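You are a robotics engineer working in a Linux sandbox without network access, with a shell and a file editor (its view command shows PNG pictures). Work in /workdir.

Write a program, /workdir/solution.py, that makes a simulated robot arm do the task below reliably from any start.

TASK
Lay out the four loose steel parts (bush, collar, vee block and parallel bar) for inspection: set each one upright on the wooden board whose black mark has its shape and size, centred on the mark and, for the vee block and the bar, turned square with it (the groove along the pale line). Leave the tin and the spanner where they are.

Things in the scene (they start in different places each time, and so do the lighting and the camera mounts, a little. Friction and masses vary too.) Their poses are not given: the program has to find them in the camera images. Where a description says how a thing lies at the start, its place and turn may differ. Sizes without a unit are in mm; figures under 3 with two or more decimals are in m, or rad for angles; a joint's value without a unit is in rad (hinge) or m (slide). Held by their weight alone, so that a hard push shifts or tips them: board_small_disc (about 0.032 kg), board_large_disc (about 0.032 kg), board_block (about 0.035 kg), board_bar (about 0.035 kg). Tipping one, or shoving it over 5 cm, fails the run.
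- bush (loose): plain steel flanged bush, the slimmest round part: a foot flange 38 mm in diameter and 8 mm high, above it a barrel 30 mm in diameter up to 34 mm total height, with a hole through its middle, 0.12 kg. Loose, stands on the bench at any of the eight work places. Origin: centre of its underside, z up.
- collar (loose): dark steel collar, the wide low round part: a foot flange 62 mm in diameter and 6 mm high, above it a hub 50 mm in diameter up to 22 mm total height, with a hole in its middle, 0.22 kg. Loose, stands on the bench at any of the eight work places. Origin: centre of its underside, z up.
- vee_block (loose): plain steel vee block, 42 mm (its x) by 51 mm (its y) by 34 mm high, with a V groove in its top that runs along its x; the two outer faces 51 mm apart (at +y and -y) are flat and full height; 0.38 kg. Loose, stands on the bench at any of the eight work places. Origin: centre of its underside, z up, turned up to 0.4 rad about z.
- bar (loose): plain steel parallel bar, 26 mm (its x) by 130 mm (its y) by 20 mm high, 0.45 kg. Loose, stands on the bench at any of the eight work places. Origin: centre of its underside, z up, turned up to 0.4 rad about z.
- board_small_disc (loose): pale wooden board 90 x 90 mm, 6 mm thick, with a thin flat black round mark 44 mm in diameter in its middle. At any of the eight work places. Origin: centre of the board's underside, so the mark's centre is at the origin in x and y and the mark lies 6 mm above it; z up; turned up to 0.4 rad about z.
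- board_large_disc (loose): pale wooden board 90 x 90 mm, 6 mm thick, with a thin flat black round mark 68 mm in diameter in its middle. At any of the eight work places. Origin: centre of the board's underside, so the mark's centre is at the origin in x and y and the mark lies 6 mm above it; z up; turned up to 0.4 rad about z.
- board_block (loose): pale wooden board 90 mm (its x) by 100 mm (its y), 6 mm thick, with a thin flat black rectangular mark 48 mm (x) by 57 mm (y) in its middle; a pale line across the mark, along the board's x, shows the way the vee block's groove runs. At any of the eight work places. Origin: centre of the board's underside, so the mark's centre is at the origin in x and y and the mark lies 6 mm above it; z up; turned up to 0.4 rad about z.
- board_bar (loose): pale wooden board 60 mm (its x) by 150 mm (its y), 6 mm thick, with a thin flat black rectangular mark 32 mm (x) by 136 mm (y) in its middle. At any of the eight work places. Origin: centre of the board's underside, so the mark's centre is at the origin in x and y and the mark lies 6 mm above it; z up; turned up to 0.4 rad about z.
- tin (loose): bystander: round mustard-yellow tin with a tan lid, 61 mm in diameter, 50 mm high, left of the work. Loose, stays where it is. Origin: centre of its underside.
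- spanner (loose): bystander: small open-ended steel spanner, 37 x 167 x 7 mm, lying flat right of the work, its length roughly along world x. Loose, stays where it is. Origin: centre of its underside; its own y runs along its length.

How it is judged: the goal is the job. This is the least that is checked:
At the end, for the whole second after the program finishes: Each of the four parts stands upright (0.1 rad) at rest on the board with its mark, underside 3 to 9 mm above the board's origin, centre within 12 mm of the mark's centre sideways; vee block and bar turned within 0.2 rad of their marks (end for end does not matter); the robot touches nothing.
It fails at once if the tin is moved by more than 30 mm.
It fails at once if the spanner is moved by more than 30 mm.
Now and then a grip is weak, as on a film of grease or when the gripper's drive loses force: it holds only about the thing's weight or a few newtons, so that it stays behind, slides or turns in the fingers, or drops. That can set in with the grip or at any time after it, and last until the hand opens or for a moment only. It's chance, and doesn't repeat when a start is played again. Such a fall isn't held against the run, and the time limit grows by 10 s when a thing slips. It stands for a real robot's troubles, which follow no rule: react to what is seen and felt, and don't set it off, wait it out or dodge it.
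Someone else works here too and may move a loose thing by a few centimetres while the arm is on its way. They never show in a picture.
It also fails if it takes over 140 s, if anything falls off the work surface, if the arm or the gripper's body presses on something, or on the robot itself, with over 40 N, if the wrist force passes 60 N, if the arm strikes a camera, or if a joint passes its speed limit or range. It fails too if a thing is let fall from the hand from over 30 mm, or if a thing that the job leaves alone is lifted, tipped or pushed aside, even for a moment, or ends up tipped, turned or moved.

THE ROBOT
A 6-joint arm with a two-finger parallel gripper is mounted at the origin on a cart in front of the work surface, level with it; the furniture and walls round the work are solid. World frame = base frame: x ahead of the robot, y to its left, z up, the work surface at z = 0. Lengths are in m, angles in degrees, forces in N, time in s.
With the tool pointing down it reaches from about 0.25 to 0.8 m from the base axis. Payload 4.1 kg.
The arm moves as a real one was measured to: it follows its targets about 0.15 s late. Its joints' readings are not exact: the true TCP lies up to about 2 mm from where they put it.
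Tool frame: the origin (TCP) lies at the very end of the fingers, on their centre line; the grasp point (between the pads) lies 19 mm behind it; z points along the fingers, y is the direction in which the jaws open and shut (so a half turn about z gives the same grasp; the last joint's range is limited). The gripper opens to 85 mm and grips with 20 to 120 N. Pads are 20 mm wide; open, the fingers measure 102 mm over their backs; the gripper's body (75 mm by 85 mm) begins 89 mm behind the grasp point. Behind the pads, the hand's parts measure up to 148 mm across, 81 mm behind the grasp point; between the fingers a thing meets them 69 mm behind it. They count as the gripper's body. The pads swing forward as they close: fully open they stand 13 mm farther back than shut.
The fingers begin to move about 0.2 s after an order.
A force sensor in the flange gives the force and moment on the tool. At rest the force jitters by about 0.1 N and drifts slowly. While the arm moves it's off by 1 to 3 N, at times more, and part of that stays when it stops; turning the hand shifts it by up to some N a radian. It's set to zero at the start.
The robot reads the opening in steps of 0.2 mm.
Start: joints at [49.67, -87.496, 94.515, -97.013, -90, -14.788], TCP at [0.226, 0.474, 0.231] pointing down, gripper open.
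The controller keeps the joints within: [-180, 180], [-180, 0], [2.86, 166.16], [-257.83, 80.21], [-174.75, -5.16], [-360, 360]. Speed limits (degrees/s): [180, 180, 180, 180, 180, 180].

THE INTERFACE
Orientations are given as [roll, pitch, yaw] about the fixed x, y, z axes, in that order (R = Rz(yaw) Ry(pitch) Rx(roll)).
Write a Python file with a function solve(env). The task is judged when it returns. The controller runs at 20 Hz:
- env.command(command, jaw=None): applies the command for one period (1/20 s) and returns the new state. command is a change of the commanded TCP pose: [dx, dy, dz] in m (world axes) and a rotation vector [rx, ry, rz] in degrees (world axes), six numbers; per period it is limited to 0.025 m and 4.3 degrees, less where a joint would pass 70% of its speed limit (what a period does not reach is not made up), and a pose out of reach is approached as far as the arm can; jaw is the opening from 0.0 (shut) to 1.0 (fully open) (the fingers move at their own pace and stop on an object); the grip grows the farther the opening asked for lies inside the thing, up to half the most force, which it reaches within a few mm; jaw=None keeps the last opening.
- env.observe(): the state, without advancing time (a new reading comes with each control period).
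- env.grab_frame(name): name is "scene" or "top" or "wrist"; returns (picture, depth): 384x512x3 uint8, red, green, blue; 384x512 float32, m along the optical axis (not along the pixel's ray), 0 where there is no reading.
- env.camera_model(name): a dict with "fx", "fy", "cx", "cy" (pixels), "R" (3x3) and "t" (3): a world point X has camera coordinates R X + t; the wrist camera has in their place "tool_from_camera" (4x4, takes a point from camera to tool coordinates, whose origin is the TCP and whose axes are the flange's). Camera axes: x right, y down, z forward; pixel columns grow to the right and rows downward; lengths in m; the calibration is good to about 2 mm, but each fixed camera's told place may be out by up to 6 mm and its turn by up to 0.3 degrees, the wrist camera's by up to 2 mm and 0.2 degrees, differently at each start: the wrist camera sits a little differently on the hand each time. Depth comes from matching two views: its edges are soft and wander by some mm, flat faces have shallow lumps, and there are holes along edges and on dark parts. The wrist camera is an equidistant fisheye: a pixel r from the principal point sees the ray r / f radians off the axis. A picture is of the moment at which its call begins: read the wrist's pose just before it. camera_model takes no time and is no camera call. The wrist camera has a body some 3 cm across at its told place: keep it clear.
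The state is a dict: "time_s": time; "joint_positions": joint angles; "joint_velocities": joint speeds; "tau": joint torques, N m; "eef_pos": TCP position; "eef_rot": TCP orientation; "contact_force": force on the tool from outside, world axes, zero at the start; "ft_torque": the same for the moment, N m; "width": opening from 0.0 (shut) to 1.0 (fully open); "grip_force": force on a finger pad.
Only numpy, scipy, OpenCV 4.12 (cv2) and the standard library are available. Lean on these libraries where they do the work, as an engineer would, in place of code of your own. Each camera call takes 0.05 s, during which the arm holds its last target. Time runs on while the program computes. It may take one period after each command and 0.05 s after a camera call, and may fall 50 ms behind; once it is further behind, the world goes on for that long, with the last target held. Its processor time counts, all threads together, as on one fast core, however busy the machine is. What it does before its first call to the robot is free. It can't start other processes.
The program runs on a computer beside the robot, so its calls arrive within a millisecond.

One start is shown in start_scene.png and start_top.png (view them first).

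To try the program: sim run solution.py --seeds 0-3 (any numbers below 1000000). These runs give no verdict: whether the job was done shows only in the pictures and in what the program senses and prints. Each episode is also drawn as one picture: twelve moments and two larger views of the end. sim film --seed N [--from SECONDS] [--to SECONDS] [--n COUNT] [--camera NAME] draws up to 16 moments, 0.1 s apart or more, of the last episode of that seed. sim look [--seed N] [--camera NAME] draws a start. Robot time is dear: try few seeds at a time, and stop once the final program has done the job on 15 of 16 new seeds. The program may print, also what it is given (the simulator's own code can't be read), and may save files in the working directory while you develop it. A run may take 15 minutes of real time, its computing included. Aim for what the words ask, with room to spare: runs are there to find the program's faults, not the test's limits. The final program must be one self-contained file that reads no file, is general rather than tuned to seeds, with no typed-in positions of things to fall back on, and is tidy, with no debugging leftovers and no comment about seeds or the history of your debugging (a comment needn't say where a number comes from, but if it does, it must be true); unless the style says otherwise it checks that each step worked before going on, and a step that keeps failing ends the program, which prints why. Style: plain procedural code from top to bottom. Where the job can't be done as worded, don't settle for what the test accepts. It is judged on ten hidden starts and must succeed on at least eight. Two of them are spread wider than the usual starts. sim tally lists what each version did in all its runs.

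View /workdir/start_scene.png

View /workdir/start_top.png

```bash
cd /workdir; ls -la; sim --help; sim run --help; sim look --help; sim film --help; python3 -V; nproc
```

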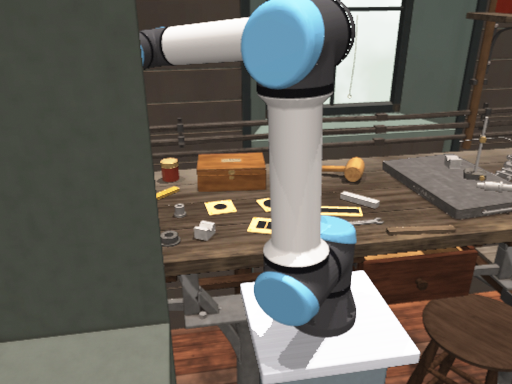

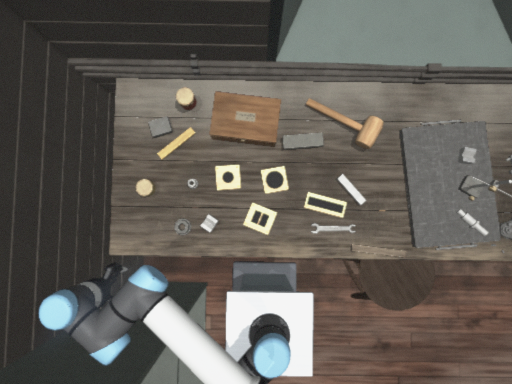

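```text
total 532
drwxr-xr-x  3 agent agent   4096 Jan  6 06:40 .
drwxr-xr-x 23 root  root    4096 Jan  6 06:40 ..
drwxr-xr-x  2 agent agent   4096 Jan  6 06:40 pics
-rw-r--r--  1 agent agent 231701 Jan  1  1970 start_scene.png
-rw-r--r--  1 agent agent 296281 Jan  1  1970 start_top.png
usage: sim [-h] {run,look,film,tally} ...

positional arguments:
  {run,look,film,tally}

options:
  -h, --help            show this help message and exit
usage: sim run [-h] [--seeds SEEDS] [--film] program

positional arguments:
  program

options:
  -h, --help     show this help message and exit
  --seeds SEEDS
  --film
usage: sim look [-h] [--seed SEED] [--camera CAMERA]

options:
  -h, --help       show this help message and exit
  --seed SEED
  --camera CAMERA
usage: sim film [-h] [--seed SEED] [--from START] [--to STOP] [--n N]
                [--camera CAMERA]

options:
  -h, --help       show this help message and exit
  --seed SEED
  --from START
  --to STOP
  --n N
  --camera CAMERA
Python 3.13.15
4
```

```bash
cd /workdir; for s in 1 2 3 4 5 6; do sim look --seed $s --camera top; done; sim look --seed 1 --camera wrist; ls pics
cat > probe.py <<'E'
import numpy as np, pickle
def solve(env):
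    print(env.observe())
    for n in ("scene","top","wrist"):
        print(n, env.camera_model(n))
    d={n:(env.grab_frame(n),env.camera_model(n)) for n in ("scene","top","wrist")}
    pickle.dump(d,open('probe.pkl','wb'))
E
sim run probe.py --seeds 0; ls -la . pics
```

```text
picture: /workdir/pics/look_1.png
picture: /workdir/pics/look_2.png
picture: /workdir/pics/look_3.png
picture: /workdir/pics/look_4.png
picture: /workdir/pics/look_5.png
picture: /workdir/pics/look_6.png
picture: /workdir/pics/look_7.png
look_1.png
look_2.png
look_3.png
look_4.png
look_5.png
look_6.png
look_7.png
seed 0: ran (1.45 s)
  peaks (forces smoothed over 0.04 s; joint_speed as a share of its limit): {'wrist_N': 0.03, 'joint_speed': 0.0}
  printed:
    {'time_s': 0.0, 'joint_positions': array([ 49.66856534, -87.49684326,  94.51809727, -97.01252632,
           -90.00021046, -14.79193681]), 'joint_velocities': array([ 0.08502182, -0.05465812, -0.16129689, -0.0797282 , -0.15816211,
           -0.00666296]), 'tau': array([ 1.51142808e-02, -2.47892888e+01, -2.29544527e+01, -2.52856220e+00,
            1.33310569e-03,  7.23115454e-03]), 'eef_pos': array([0.22635752, 0.47365634, 0.23113613]), 'eef_rot': array([-1.79997975e+02,  8.49217345e-03,  6.44605023e+01]), 'contact_force': array([0., 0., 0.]), 'ft_torque': array([-2.96223688e-05, -4.16796192e-04,  2.52124351e-04]), 'grip_force': 0.0, 'width': 1.000304449648712}
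    scene {'fx': 463.49960949780024, 'fy': 463.49960949780024, 'cx': 256.948928665204, 'cy': 204.21307937558362, 'R': array([[-0.17800847, -0.9836314 , -0.02796886],
           [-0.41906871,  0.10149439, -0.90226399],
           [ 0.89033387, -0.14888976, -0.430276  ]]), 't': array([0.14001033, 0.22292445, 1.02604325])}
    top {'fx': 362.9683260503651, 'fy': 362.9683260503651, 'cx': 256.76886182029193, 'cy': 192.65264547486242, 'R': array([[ 0.0026864 , -0.99999523,  0.00152202],
           [-0.99800199, -0.00277712, -0.06312148],
           [ 0.0631254 , -0.00134941, -0.99800469]]), 't': array([0.08848801, 0.51048654, 1.31934127])}
    wrist {'fx': 297.3186396354542, 'fy': 297.3186396354542, 'cx': 254.0723381288529, 'cy': 194.560184582767, 'tool_from_camera': array([[-2.36863992e-04, -9.60155570e-01, -2.79465963e-01,
             8.51703831e-02],
           [ 9.99999963e-01, -1.91014801e-04, -1.91293628e-04,
             2.01171839e-02],
           [ 1.30289507e-04, -2.79465998e-01,  9.60155581e-01,
            -1.88240642e-01],
           [ 0.00000000e+00,  0.00000000e+00,  0.00000000e+00,
             1.00000000e+00]])}
1 run
.:
total 4572
drwxr-xr-x  3 agent agent    4096 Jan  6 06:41 .
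drwxr-xr-x 23 root  root     4096 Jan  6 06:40 ..
drwxr-xr-x  2 agent agent    4096 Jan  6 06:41 pics
-rw-r--r--  1 agent agent 4129939 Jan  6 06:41 probe.pkl
-rw-r--r--  1 agent agent     269 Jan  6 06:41 probe.py
-rw-r--r--  1 agent agent  231701 Jan  1  1970 start_scene.png
-rw-r--r--  1 agent agent  296281 Jan  1  1970 start_top.png

pics:
total 2020
drwxr-xr-x 2 agent agent   4096 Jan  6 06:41 .
drwxr-xr-x 3 agent agent   4096 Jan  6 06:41 ..
-rw-r--r-- 1 agent agent 292366 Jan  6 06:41 look_1.png
-rw-r--r-- 1 agent agent 296087 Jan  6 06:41 look_2.png
-rw-r--r-- 1 agent agent 290432 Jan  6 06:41 look_3.png
-rw-r--r-- 1 agent agent 299804 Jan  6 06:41 look_4.png
-rw-r--r-- 1 agent agent 301282 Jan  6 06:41 look_5.png
-rw-r--r-- 1 agent agent 297205 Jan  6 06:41 look_6.png
-rw-r--r-- 1 agent agent 268523 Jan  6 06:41 look_7.png
```

```bash
cd /workdir; python3 -c "
import cv2,numpy as np,pickle
ims=[cv2.resize(cv2.imread(f'pics/look_{i}.png')[70:280,100:420],None,fx=2,fy=2,interpolation=cv2.INTER_CUBIC) for i in range(1,7)]
cv2.imwrite('m.png',np.vstack([np.hstack(ims[i:i+2]) for i in (0,2,4)]))
d=pickle.load(open('probe.pkl','rb'))
(im,dp),m=d['top']
v,u=np.mgrid[:384,:512]
P=np.stack([(u-m['cx'])/m['fx']*dp,(v-m['cy'])/m['fy']*dp,dp],-1)
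W=(P-m['t'])@m['R']
z=W[...,2]
c=cv2.applyColorMap(np.clip((z+.01)/.06*255,0,255).astype('uint8'),cv2.COLORMAP_JET);c[dp==0]=0
f=lambda a:cv2.resize(a[70:280,100:420],None,fx=3.5,fy=3.5,interpolation=cv2.INTER_NEAREST)
cv2.imwrite('d.png',np.vstack([f(im[...,::-1]),f(c)]))
"
```

View /workdir/m.png

View /workdir/d.png

View /workdir/pics/look_7.png

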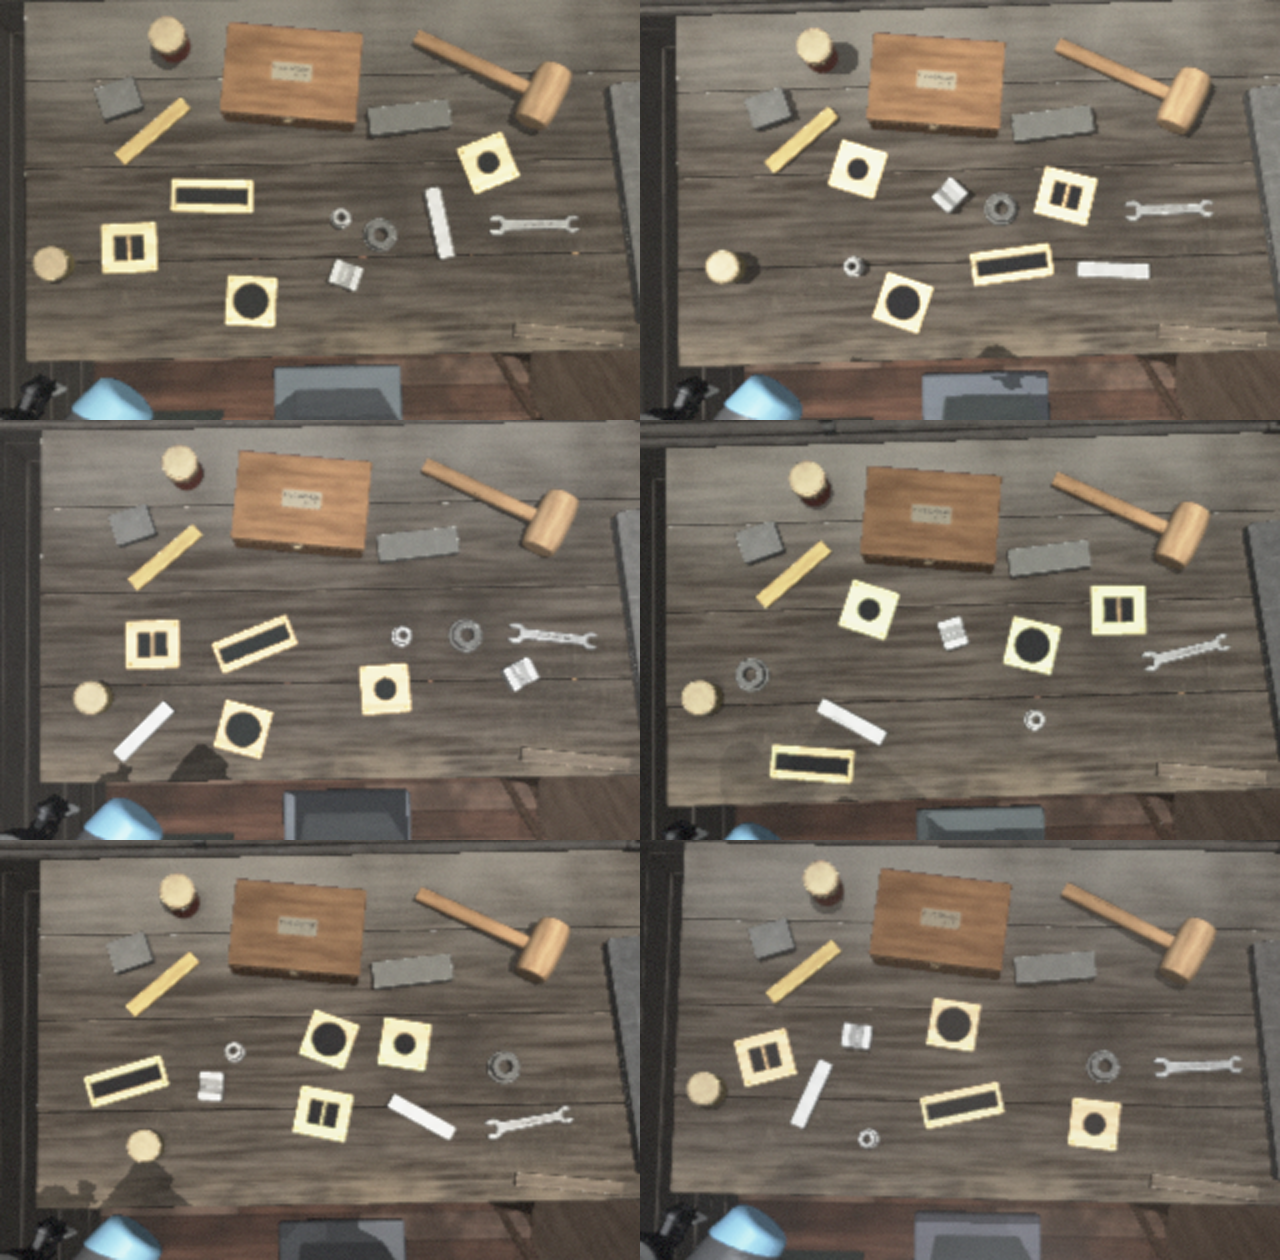

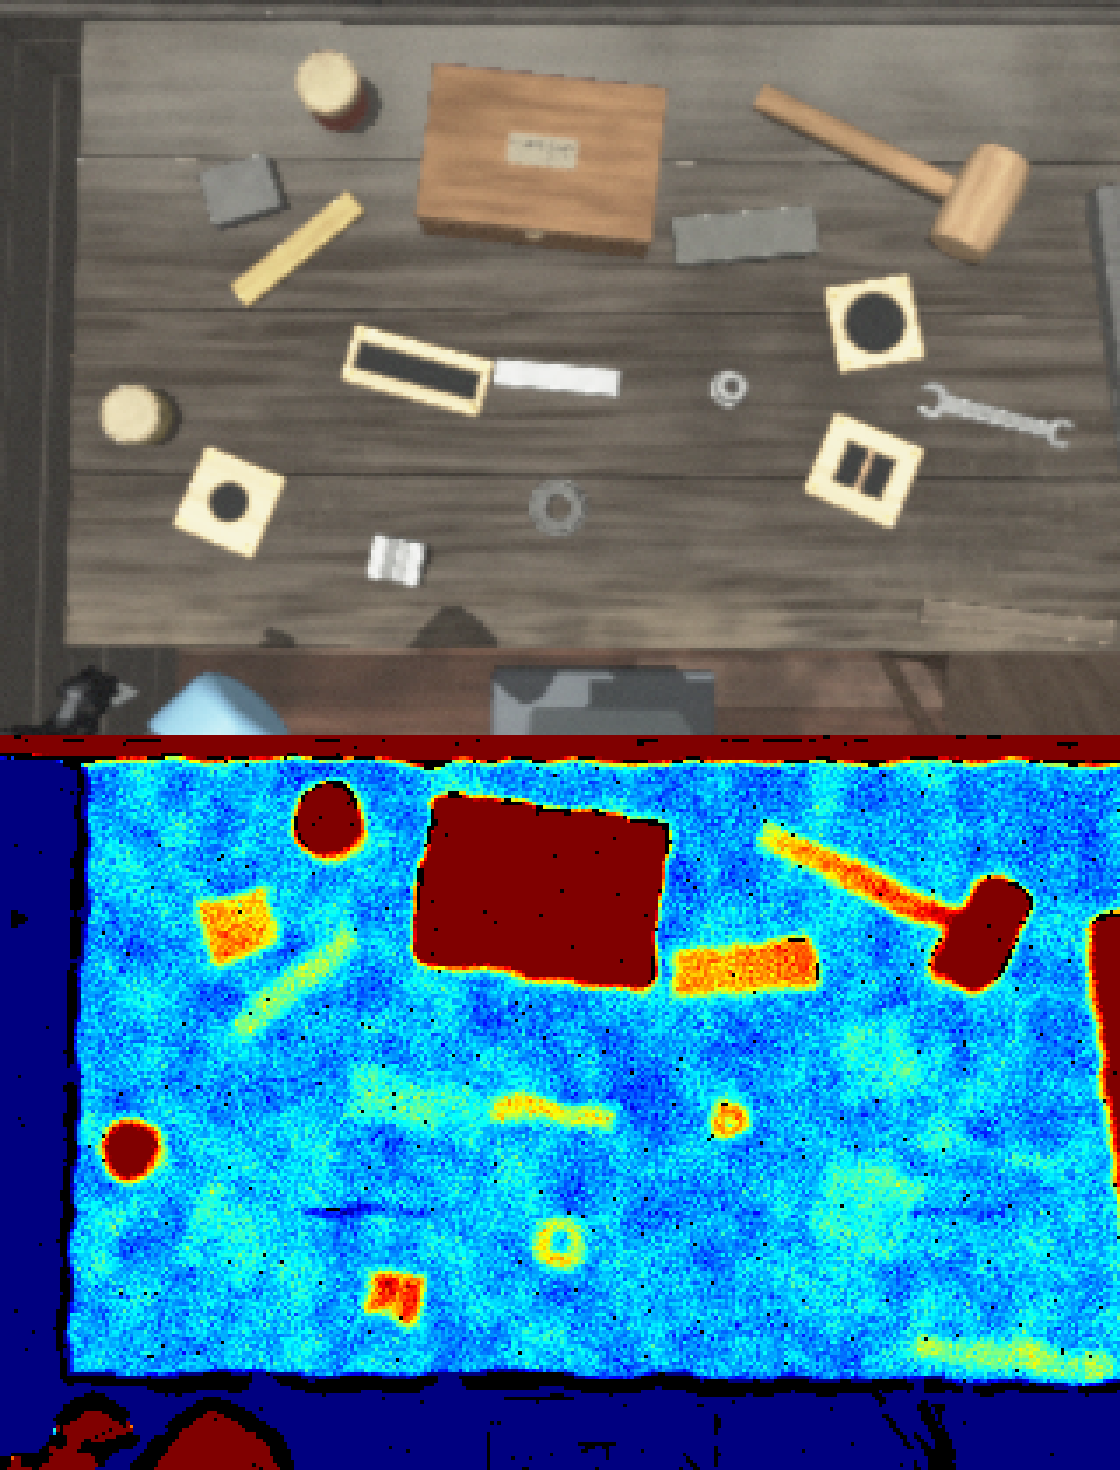

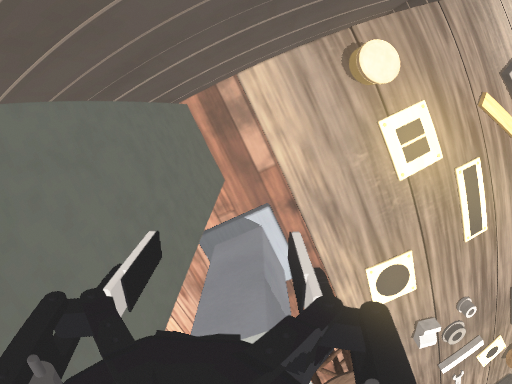

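```bash
cd /workdir; mkdir -p data; cat > probe.py <<'E'
import numpy as np, pickle, time, os
from scipy.spatial.transform import Rotation as Ro
def solve(env):
    rec={'top':[env.grab_frame('top') for _ in range(5)],'mt':env.camera_model('top'),'mw':env.camera_model('wrist'),'w':[],'log':[]}
    s=env.observe(); p=s['eef_pos'].copy(); yaw=s['eef_rot'][2]
    for g in [(0.40,0.25,0.14,0),(0.40,0.0,0.14,0),(0.40,-0.22,0.14,0),(0.45,-0.1,0.08,0)]:
        d=np.array(g[:3])-p; dy=g[3]-yaw
        n=int(max(np.linalg.norm(d)/0.012,abs(dy)/2.2,8))
        u=np.linspace(0,1,n+1); u=u*u*(3-2*u)
        for k in np.diff(u):
            rec['log'].append(env.command([*(d*k),0,0,dy*k]))
        for k in range(10): rec['log'].append(env.command([0]*6))
        p=np.array(g[:3]);yaw=g[3]
        s=env.observe(); rec['w'].append((s,env.grab_frame('wrist')))
        print(s['time_s'],s['eef_pos'],s['eef_rot'],s['contact_force'])
    pickle.dump(rec,open(f'data/p{len(os.listdir("data"))}.pkl','wb'))
E
sim run probe.py --seeds 0-3; ls data
```

```text
seed 0: ran (7.65 s)
  peaks (forces smoothed over 0.04 s; joint_speed as a share of its limit): {'wrist_N': 1.91, 'joint_speed': 0.29}
  printed:
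    2.2 [0.39999099 0.24999989 0.14001078] [-1.79998231e+02  3.12596079e-03  4.12528809e-03] [ 4.67412523 -3.67134521 -0.84447947]
    3.75 [4.00006712e-01 1.69738811e-05 1.40006790e-01] [1.79999774e+02 2.04598771e-03 6.87559839e-04] [ 4.29575273 -3.70308761 -0.78290583]
    5.2 [ 0.39999225 -0.21995501  0.13995465] [-1.79995811e+02  7.22926116e-03  2.06307183e-03] [ 4.22541342 -4.13872727 -0.74973542]
    6.3 [ 0.44998096 -0.10003051  0.08000064] [-1.79997844e+02  5.64712223e-03  4.81299855e-03] [ 4.62035807 -4.48270699 -0.57893522]
seed 1: ran (7.65 s)
  peaks (forces smoothed over 0.04 s; joint_speed as a share of its limit): {'wrist_N': 1.91, 'joint_speed': 0.29}
  printed:
    2.2 [0.39999111 0.25002808 0.14002002] [-1.79998966e+02  5.77616142e-03  8.93807649e-03] [-4.61967017  0.09974384  0.27047413]
    3.75 [4.00013481e-01 2.80970548e-05 1.40036763e-01] [-1.79999578e+02  1.81571589e-03 -1.37508862e-03] [-3.58486713  0.96078492 -0.53196441]
    5.2 [ 0.40001901 -0.21998351  0.14005976] [1.79996337e+02 2.48706488e-03 6.87435869e-04] [-4.23104963  0.26279065  0.19917777]
    6.3 [ 0.4499886  -0.10002266  0.08004697] [-1.79997169e+02  6.84469413e-03  6.18817093e-03] [-4.83830051 -0.31746348 -0.07237197]
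seed 2: ran (7.65 s)
  peaks (forces smoothed over 0.04 s; joint_speed as a share of its limit): {'wrist_N': 1.91, 'joint_speed': 0.29}; upsets: ['bush was moved 19 mm at 1.4 s']
  printed:
    2.2 [0.40001868 0.25001141 0.13999551] [-1.79998120e+02  5.29743586e-03  6.87506647e-04] [-1.52232543 -0.92611617 -0.03282347]
    3.75 [4.00019476e-01 2.20367489e-05 1.39987531e-01] [-1.79999075e+02  5.28528498e-03 -6.18786007e-03] [-1.23488849 -1.14064311  0.67307498]
    5.2 [ 0.40001557 -0.21995209  0.13997858] [-1.79997263e+02  7.73813658e-03 -3.43732787e-03] [-1.10189294 -0.34273081 -0.39185221]
    6.3 [ 0.4500004  -0.10002324  0.07999963] [-1.79996494e+02  8.04272892e-03 -6.87234873e-04] [-0.82091666 -1.41760953 -0.23283922]
seed 3: ran (7.65 s)
  peaks (forces smoothed over 0.04 s; joint_speed as a share of its limit): {'wrist_N': 1.91, 'joint_speed': 0.29}; upsets: ['bush was moved 25 mm at 2.9 s']
  printed:
    2.2 [0.4000012  0.25003473 0.14003235] [-1.79998488e+02  6.62256284e-03  2.75011648e-03] [ 0.17471626 -1.43055877 -1.28196677]
    3.75 [4.00008691e-01 5.37992707e-05 1.40012949e-01] [-1.79998197e+02  5.70299036e-03 -4.12519542e-03] [-0.09181267 -0.96461514 -0.98110237]
    5.2 [ 0.40001902 -0.21994722  0.14001117] [-1.79997307e+02  4.82134988e-03 -2.06246156e-03] [ 0.3222998  -1.32626743 -1.31078683]
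    6.3 [ 0.44999234 -0.10000594  0.08000951] [-1.79994021e+02  8.22676996e-03  6.87875887e-04] [ 0.15847065 -1.58557813  0.01544488]
seed 0 drawn, picture: /workdir/pics/film_5_0.png
seed 1 drawn, picture: /workdir/pics/film_5_1.png
seed 2 drawn, picture: /workdir/pics/film_5_2.png
seed 3 drawn, picture: /workdir/pics/film_5_3.png
4 run
p0.pkl
p1.pkl
p2.pkl
p3.pkl
```

```bash
cd /workdir; cat > v.py <<'E'
import cv2,numpy as np,pickle
from scipy.spatial.transform import Rotation as Ro
def world(s,dp,m):
    v,u=np.mgrid[:384,:512]
    a=(u-m['cx'])/m['fx'];b=(v-m['cy'])/m['fy'];r=np.hypot(a,b)+1e-9
    ray=np.stack([a*np.tan(r)/r,b*np.tan(r)/r,np.ones_like(a)],-1)
    T=np.eye(4);T[:3,:3]=Ro.from_euler('xyz',s['eef_rot'],degrees=True).as_matrix();T[:3,3]=s['eef_pos']
    T=T@m['tool_from_camera']
    return (ray*dp[...,None])@T[:3,:3].T+T[:3,3]
if __name__=='__main__':
  rows=[]
  for i,js in ((0,(1,3)),(1,(1,2)),(2,(0,3)),(3,(0,2))):
    r=pickle.load(open(f'data/p{i}.pkl','rb'))
    row=[]
    for j in js:
        s,(im,dp)=r['w'][j]
        z=world(s,dp,r['mw'])[...,2]
        c=cv2.applyColorMap(np.clip((z+.01)/.06*255,0,255).astype('uint8'),cv2.COLORMAP_JET);c[dp==0]=0
        row+=[im[...,::-1],c]
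    rows.append(np.hstack(row))
  cv2.imwrite('m.png',np.vstack(rows))
E
python3 v.py
```

View /workdir/m.png

View /workdir/pics/film_5_2.png

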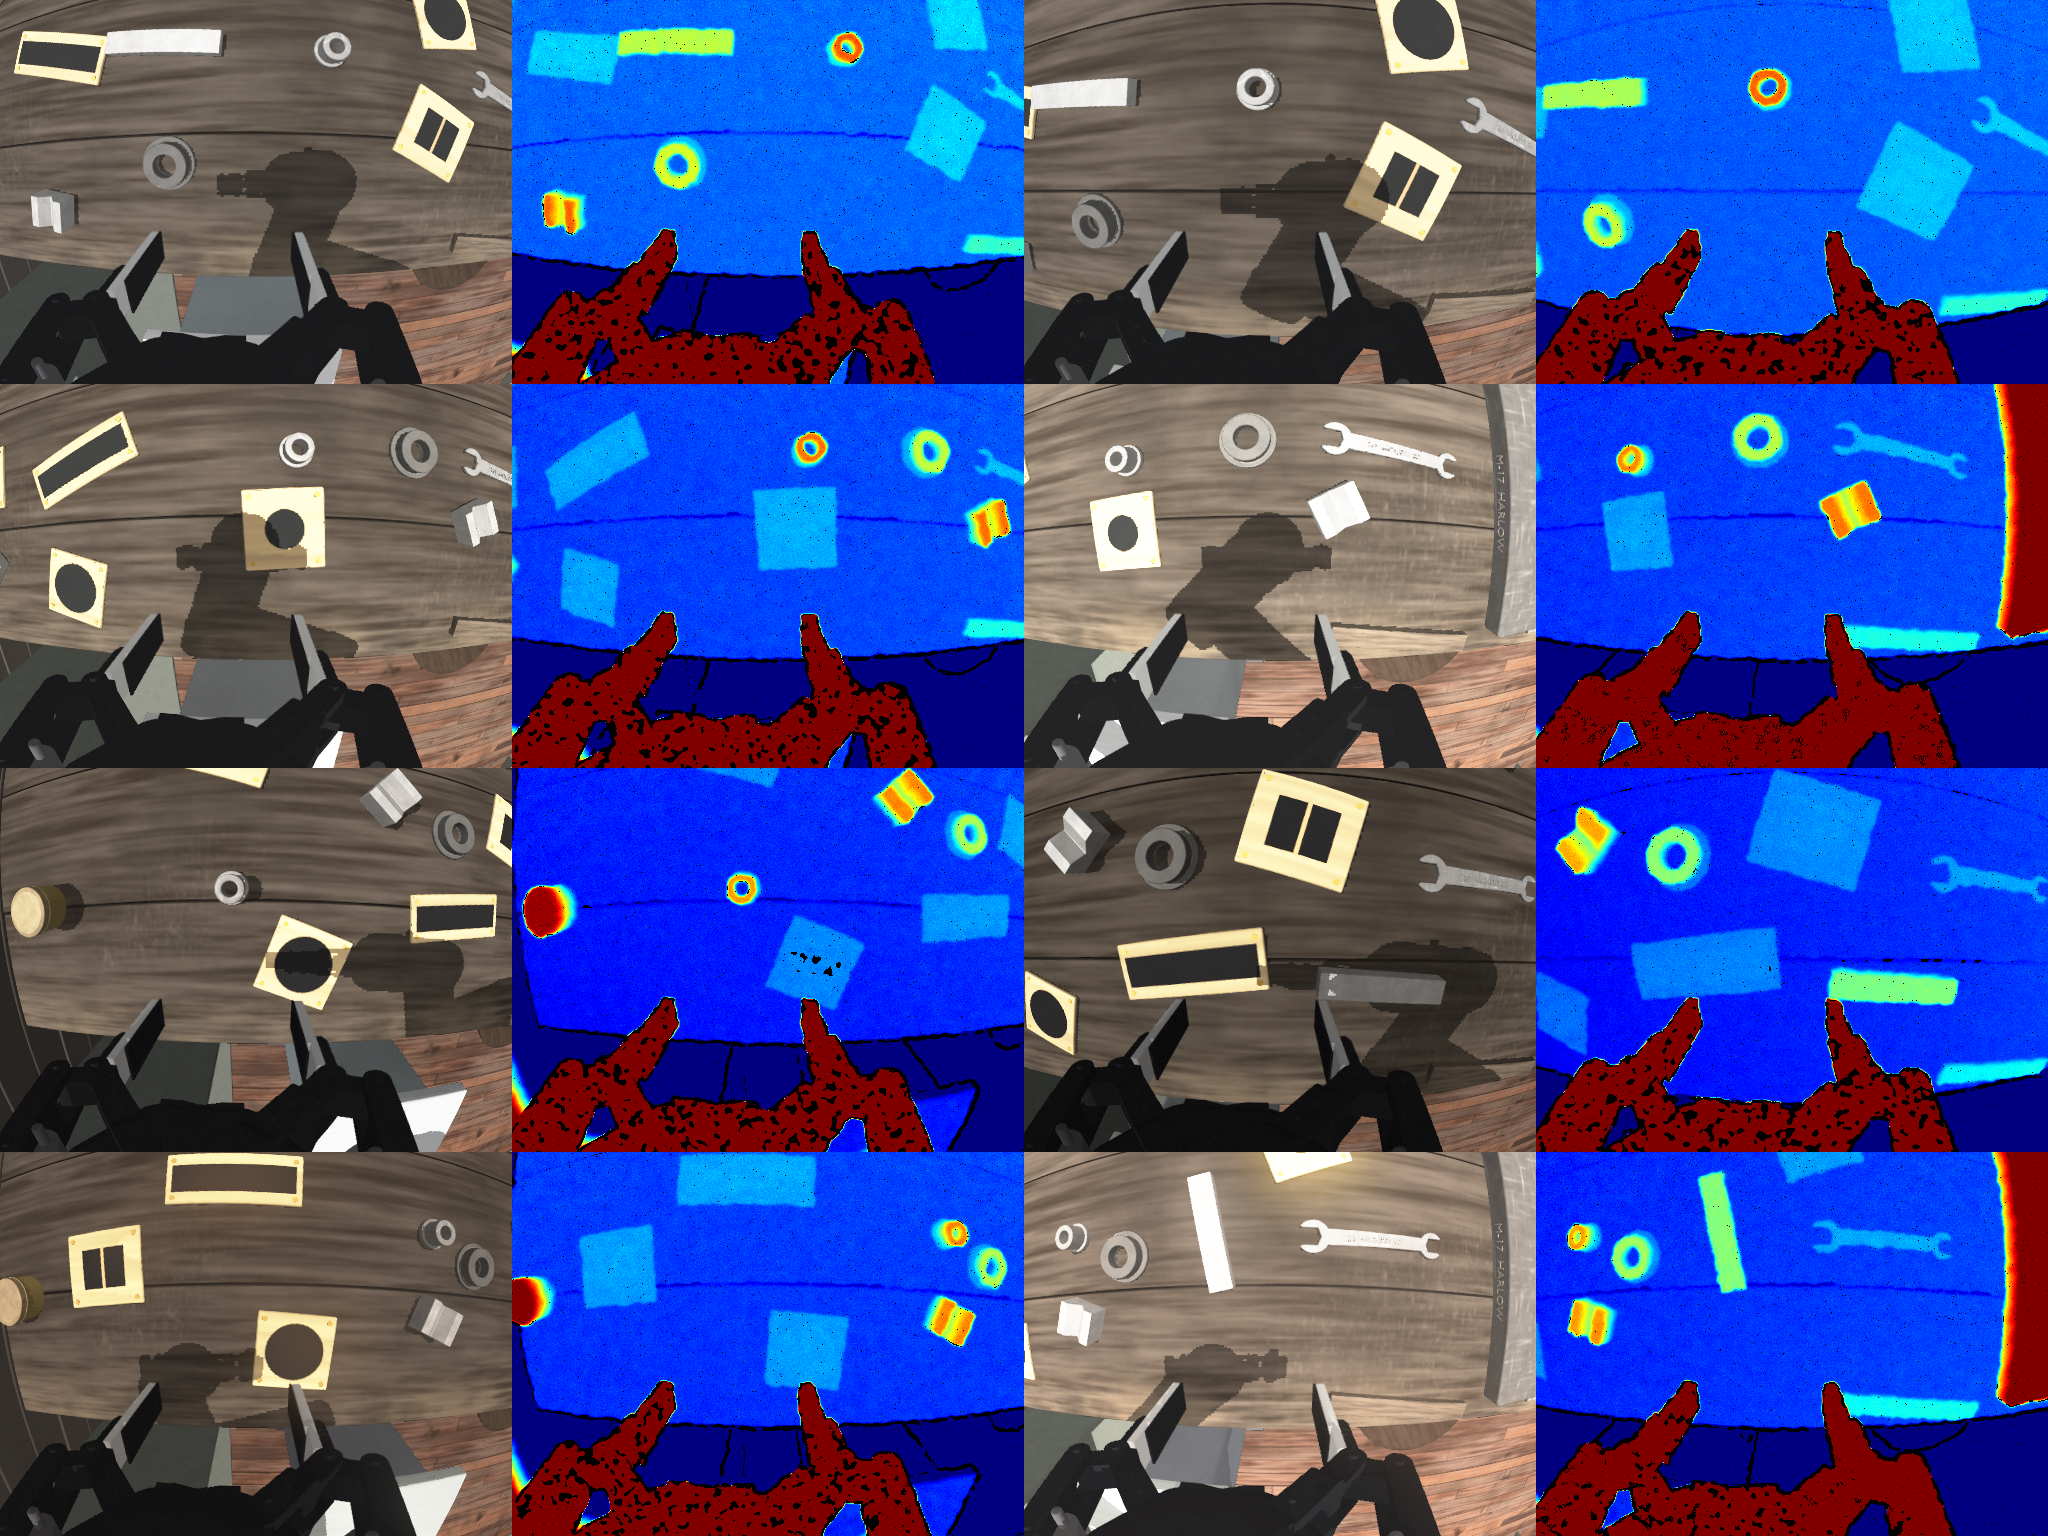

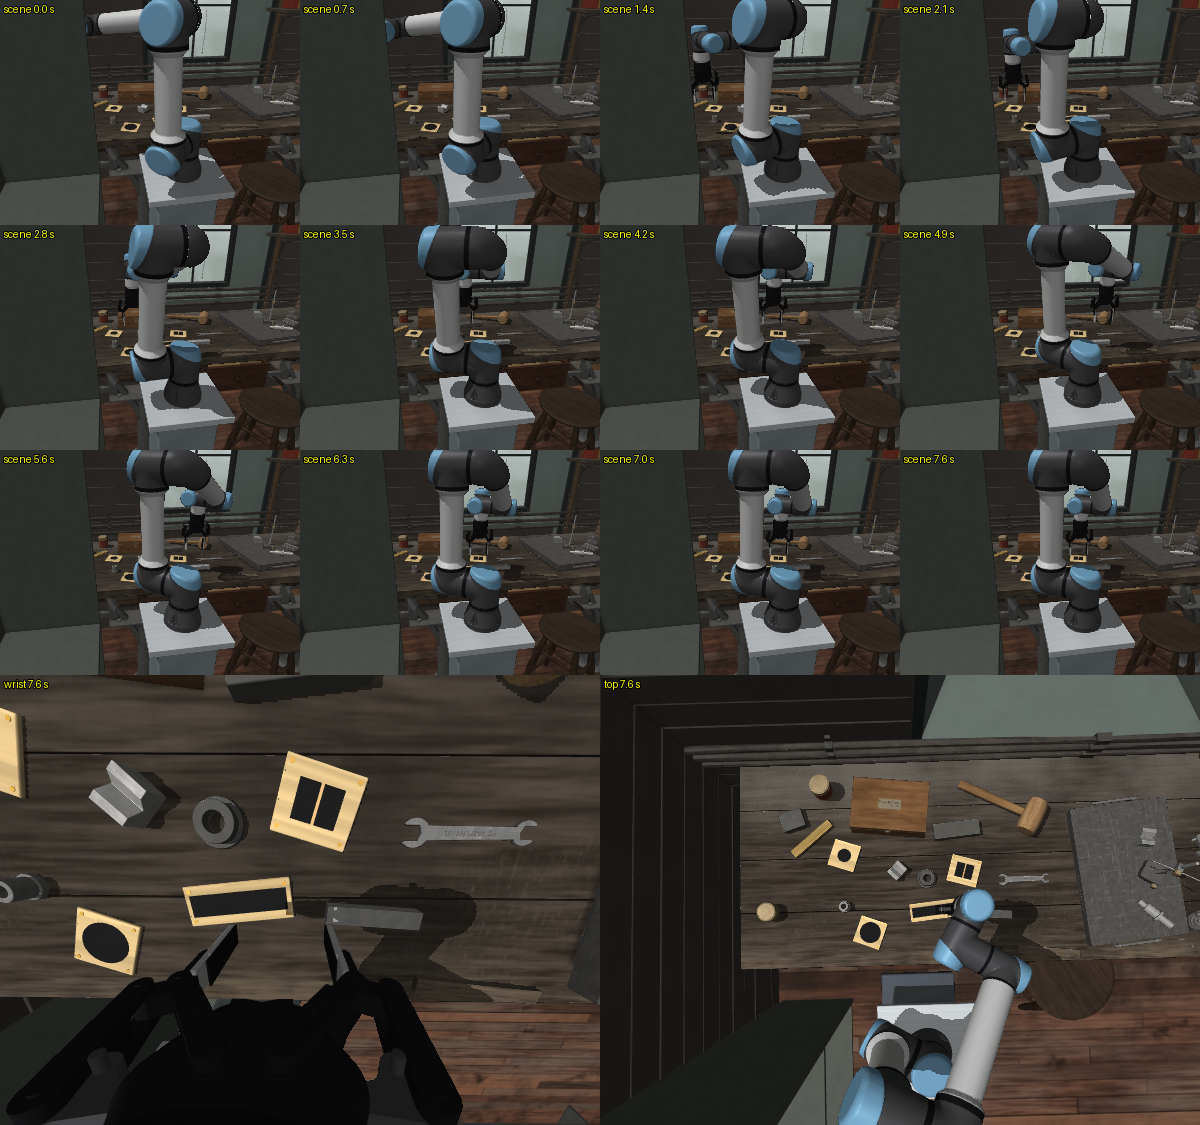

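```bash
cd /workdir; cat > v2.py <<'E'
from v import *
r=pickle.load(open('data/p0.pkl','rb'))
for s in r['log'][55:75]: print(s['time_s'],s['eef_pos'].round(4),np.abs(s['joint_velocities']).max().round(2),s['contact_force'].round(1))
out=[]
for i,j,(u,v) in ((0,3,(234,88)),(1,2,(224,55)),(1,2,(314,125)),(3,2,(187,80))):
    r=pickle.load(open(f'data/p{i}.pkl','rb'))
    s,(im,dp)=r['w'][j]; W=world(s,dp,r['mw'])
    c=np.median(W[v-8:v+8,u-8:u+8].reshape(-1,3),0)
    P=W[dp>0];P=P[np.hypot(*(P[:,:2]-c[:2]).T)<0.05]
    z0=np.median(P[P[:,2]<.004,2]); T=P[P[:,2]>z0+.016]
    (cx,cy),wh,a=cv2.minAreaRect((T[:,:2]*1000).astype('f4')); print(c,z0,cx,cy,wh,a)
    Q=P*1000-[cx,cy,z0*1000]; a=np.radians(a)
    x=Q[:,0]*np.cos(a)+Q[:,1]*np.sin(a);y=-Q[:,0]*np.sin(a)+Q[:,1]*np.cos(a)
    row=[]
    for p,q in ((x,y),(y,x)):
        img=np.full((250,500,3),255,'uint8')
        for g in range(0,500,50): img[:,g]=200
        for g in range(0,250,50): img[g]=200
        for pp,zz in zip(p[abs(q)<5],Q[abs(q)<5,2]): cv2.circle(img,(int(250+pp*5),int(200-zz*5)),1,(0,0,255),-1)
        row.append(img)
    row.append(cv2.resize(im[v-40:v+40,u-40:u+40,::-1],(250,250)))
    out.append(np.hstack(row))
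cv2.imwrite('m.png',np.vstack(out))
E
python3 v2.py
```

View /workdir/m.png

```text
3.1 [0.401  0.0541 0.1401] 44.03 [ 5.9 -3.4  0.5]
3.15 [0.4009 0.0399 0.1401] 38.99 [ 5.3 -4.9 -1. ]
3.2 [0.4008 0.0276 0.1401] 32.59 [ 4.1 -6.  -0.4]
3.25 [0.4006 0.0177 0.14  ] 25.43 [ 5.1 -5.9  0.5]
3.3 [0.4004 0.0103 0.14  ] 17.38 [ 4.7 -5.8 -0.9]
3.35 [0.4002 0.0056 0.1399] 10.38 [ 4.3 -6.1  0.1]
3.4 [0.4002 0.0029 0.14  ] 5.81 [ 4.1 -5.   0.1]
3.45 [0.4001 0.0015 0.1399] 3.07 [ 4.1 -4.4  0. ]
3.5 [0.4    0.0008 0.14  ] 1.8 [ 4.3 -3.6 -0.2]
3.55 [0.4    0.0004 0.14  ] 0.95 [ 4.3 -3.9 -0.2]
3.6 [4.0e-01 2.0e-04 1.4e-01] 0.52 [ 3.9 -3.6 -0.5]
3.65 [4.0e-01 1.0e-04 1.4e-01] 0.22 [ 4.1 -3.7 -0.3]
3.7 [4.0e-01 1.0e-04 1.4e-01] 0.14 [ 4.1 -3.7 -0.4]
3.75 [0.4  0.   0.14] 0.14 [ 4.3 -3.7 -0.8]
3.85 [ 0.4  -0.    0.14] 0.49 [ 4.1 -3.6 -0.4]
3.9 [ 0.4    -0.0004  0.14  ] 2.65 [ 4.4 -3.5 -0.9]
3.95 [ 0.4    -0.0021  0.14  ] 7.65 [ 4.2 -2.4 -0.6]
4.0 [ 0.4    -0.0059  0.14  ] 14.46 [ 3.5 -1.7 -0.4]
4.05 [ 0.4001 -0.0122  0.14  ] 21.52 [ 4.8 -2.5 -0.3]
4.1 [ 0.4002 -0.0212  0.14  ] 28.29 [ 5.1 -3.7 -0.3]
[ 0.55538443 -0.10247919  0.00441785] 0.002937952021833279 554.7036743164062 -102.35039520263672 (31.11069107055664, 31.189451217651367) 5.939833641052246
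[ 0.54793839 -0.20742277  0.00169364] 0.0014497904212052715 546.6592407226562 -206.04617309570312 (49.426395416259766, 48.00517272949219) 11.738880157470703
[ 0.47204935 -0.30089184  0.02601352] 0.001577732210365057 470.2682189941406 -303.4655456542969 (46.15049743652344, 56.31754684448242) 26.279504776000977
[ 0.51914285 -0.17043012  0.02064734] 0.0004722413660015745 518.5944213867188 -168.1227264404297 (99.5338134765625, 26.960655212402344) 11.025309562683105
```

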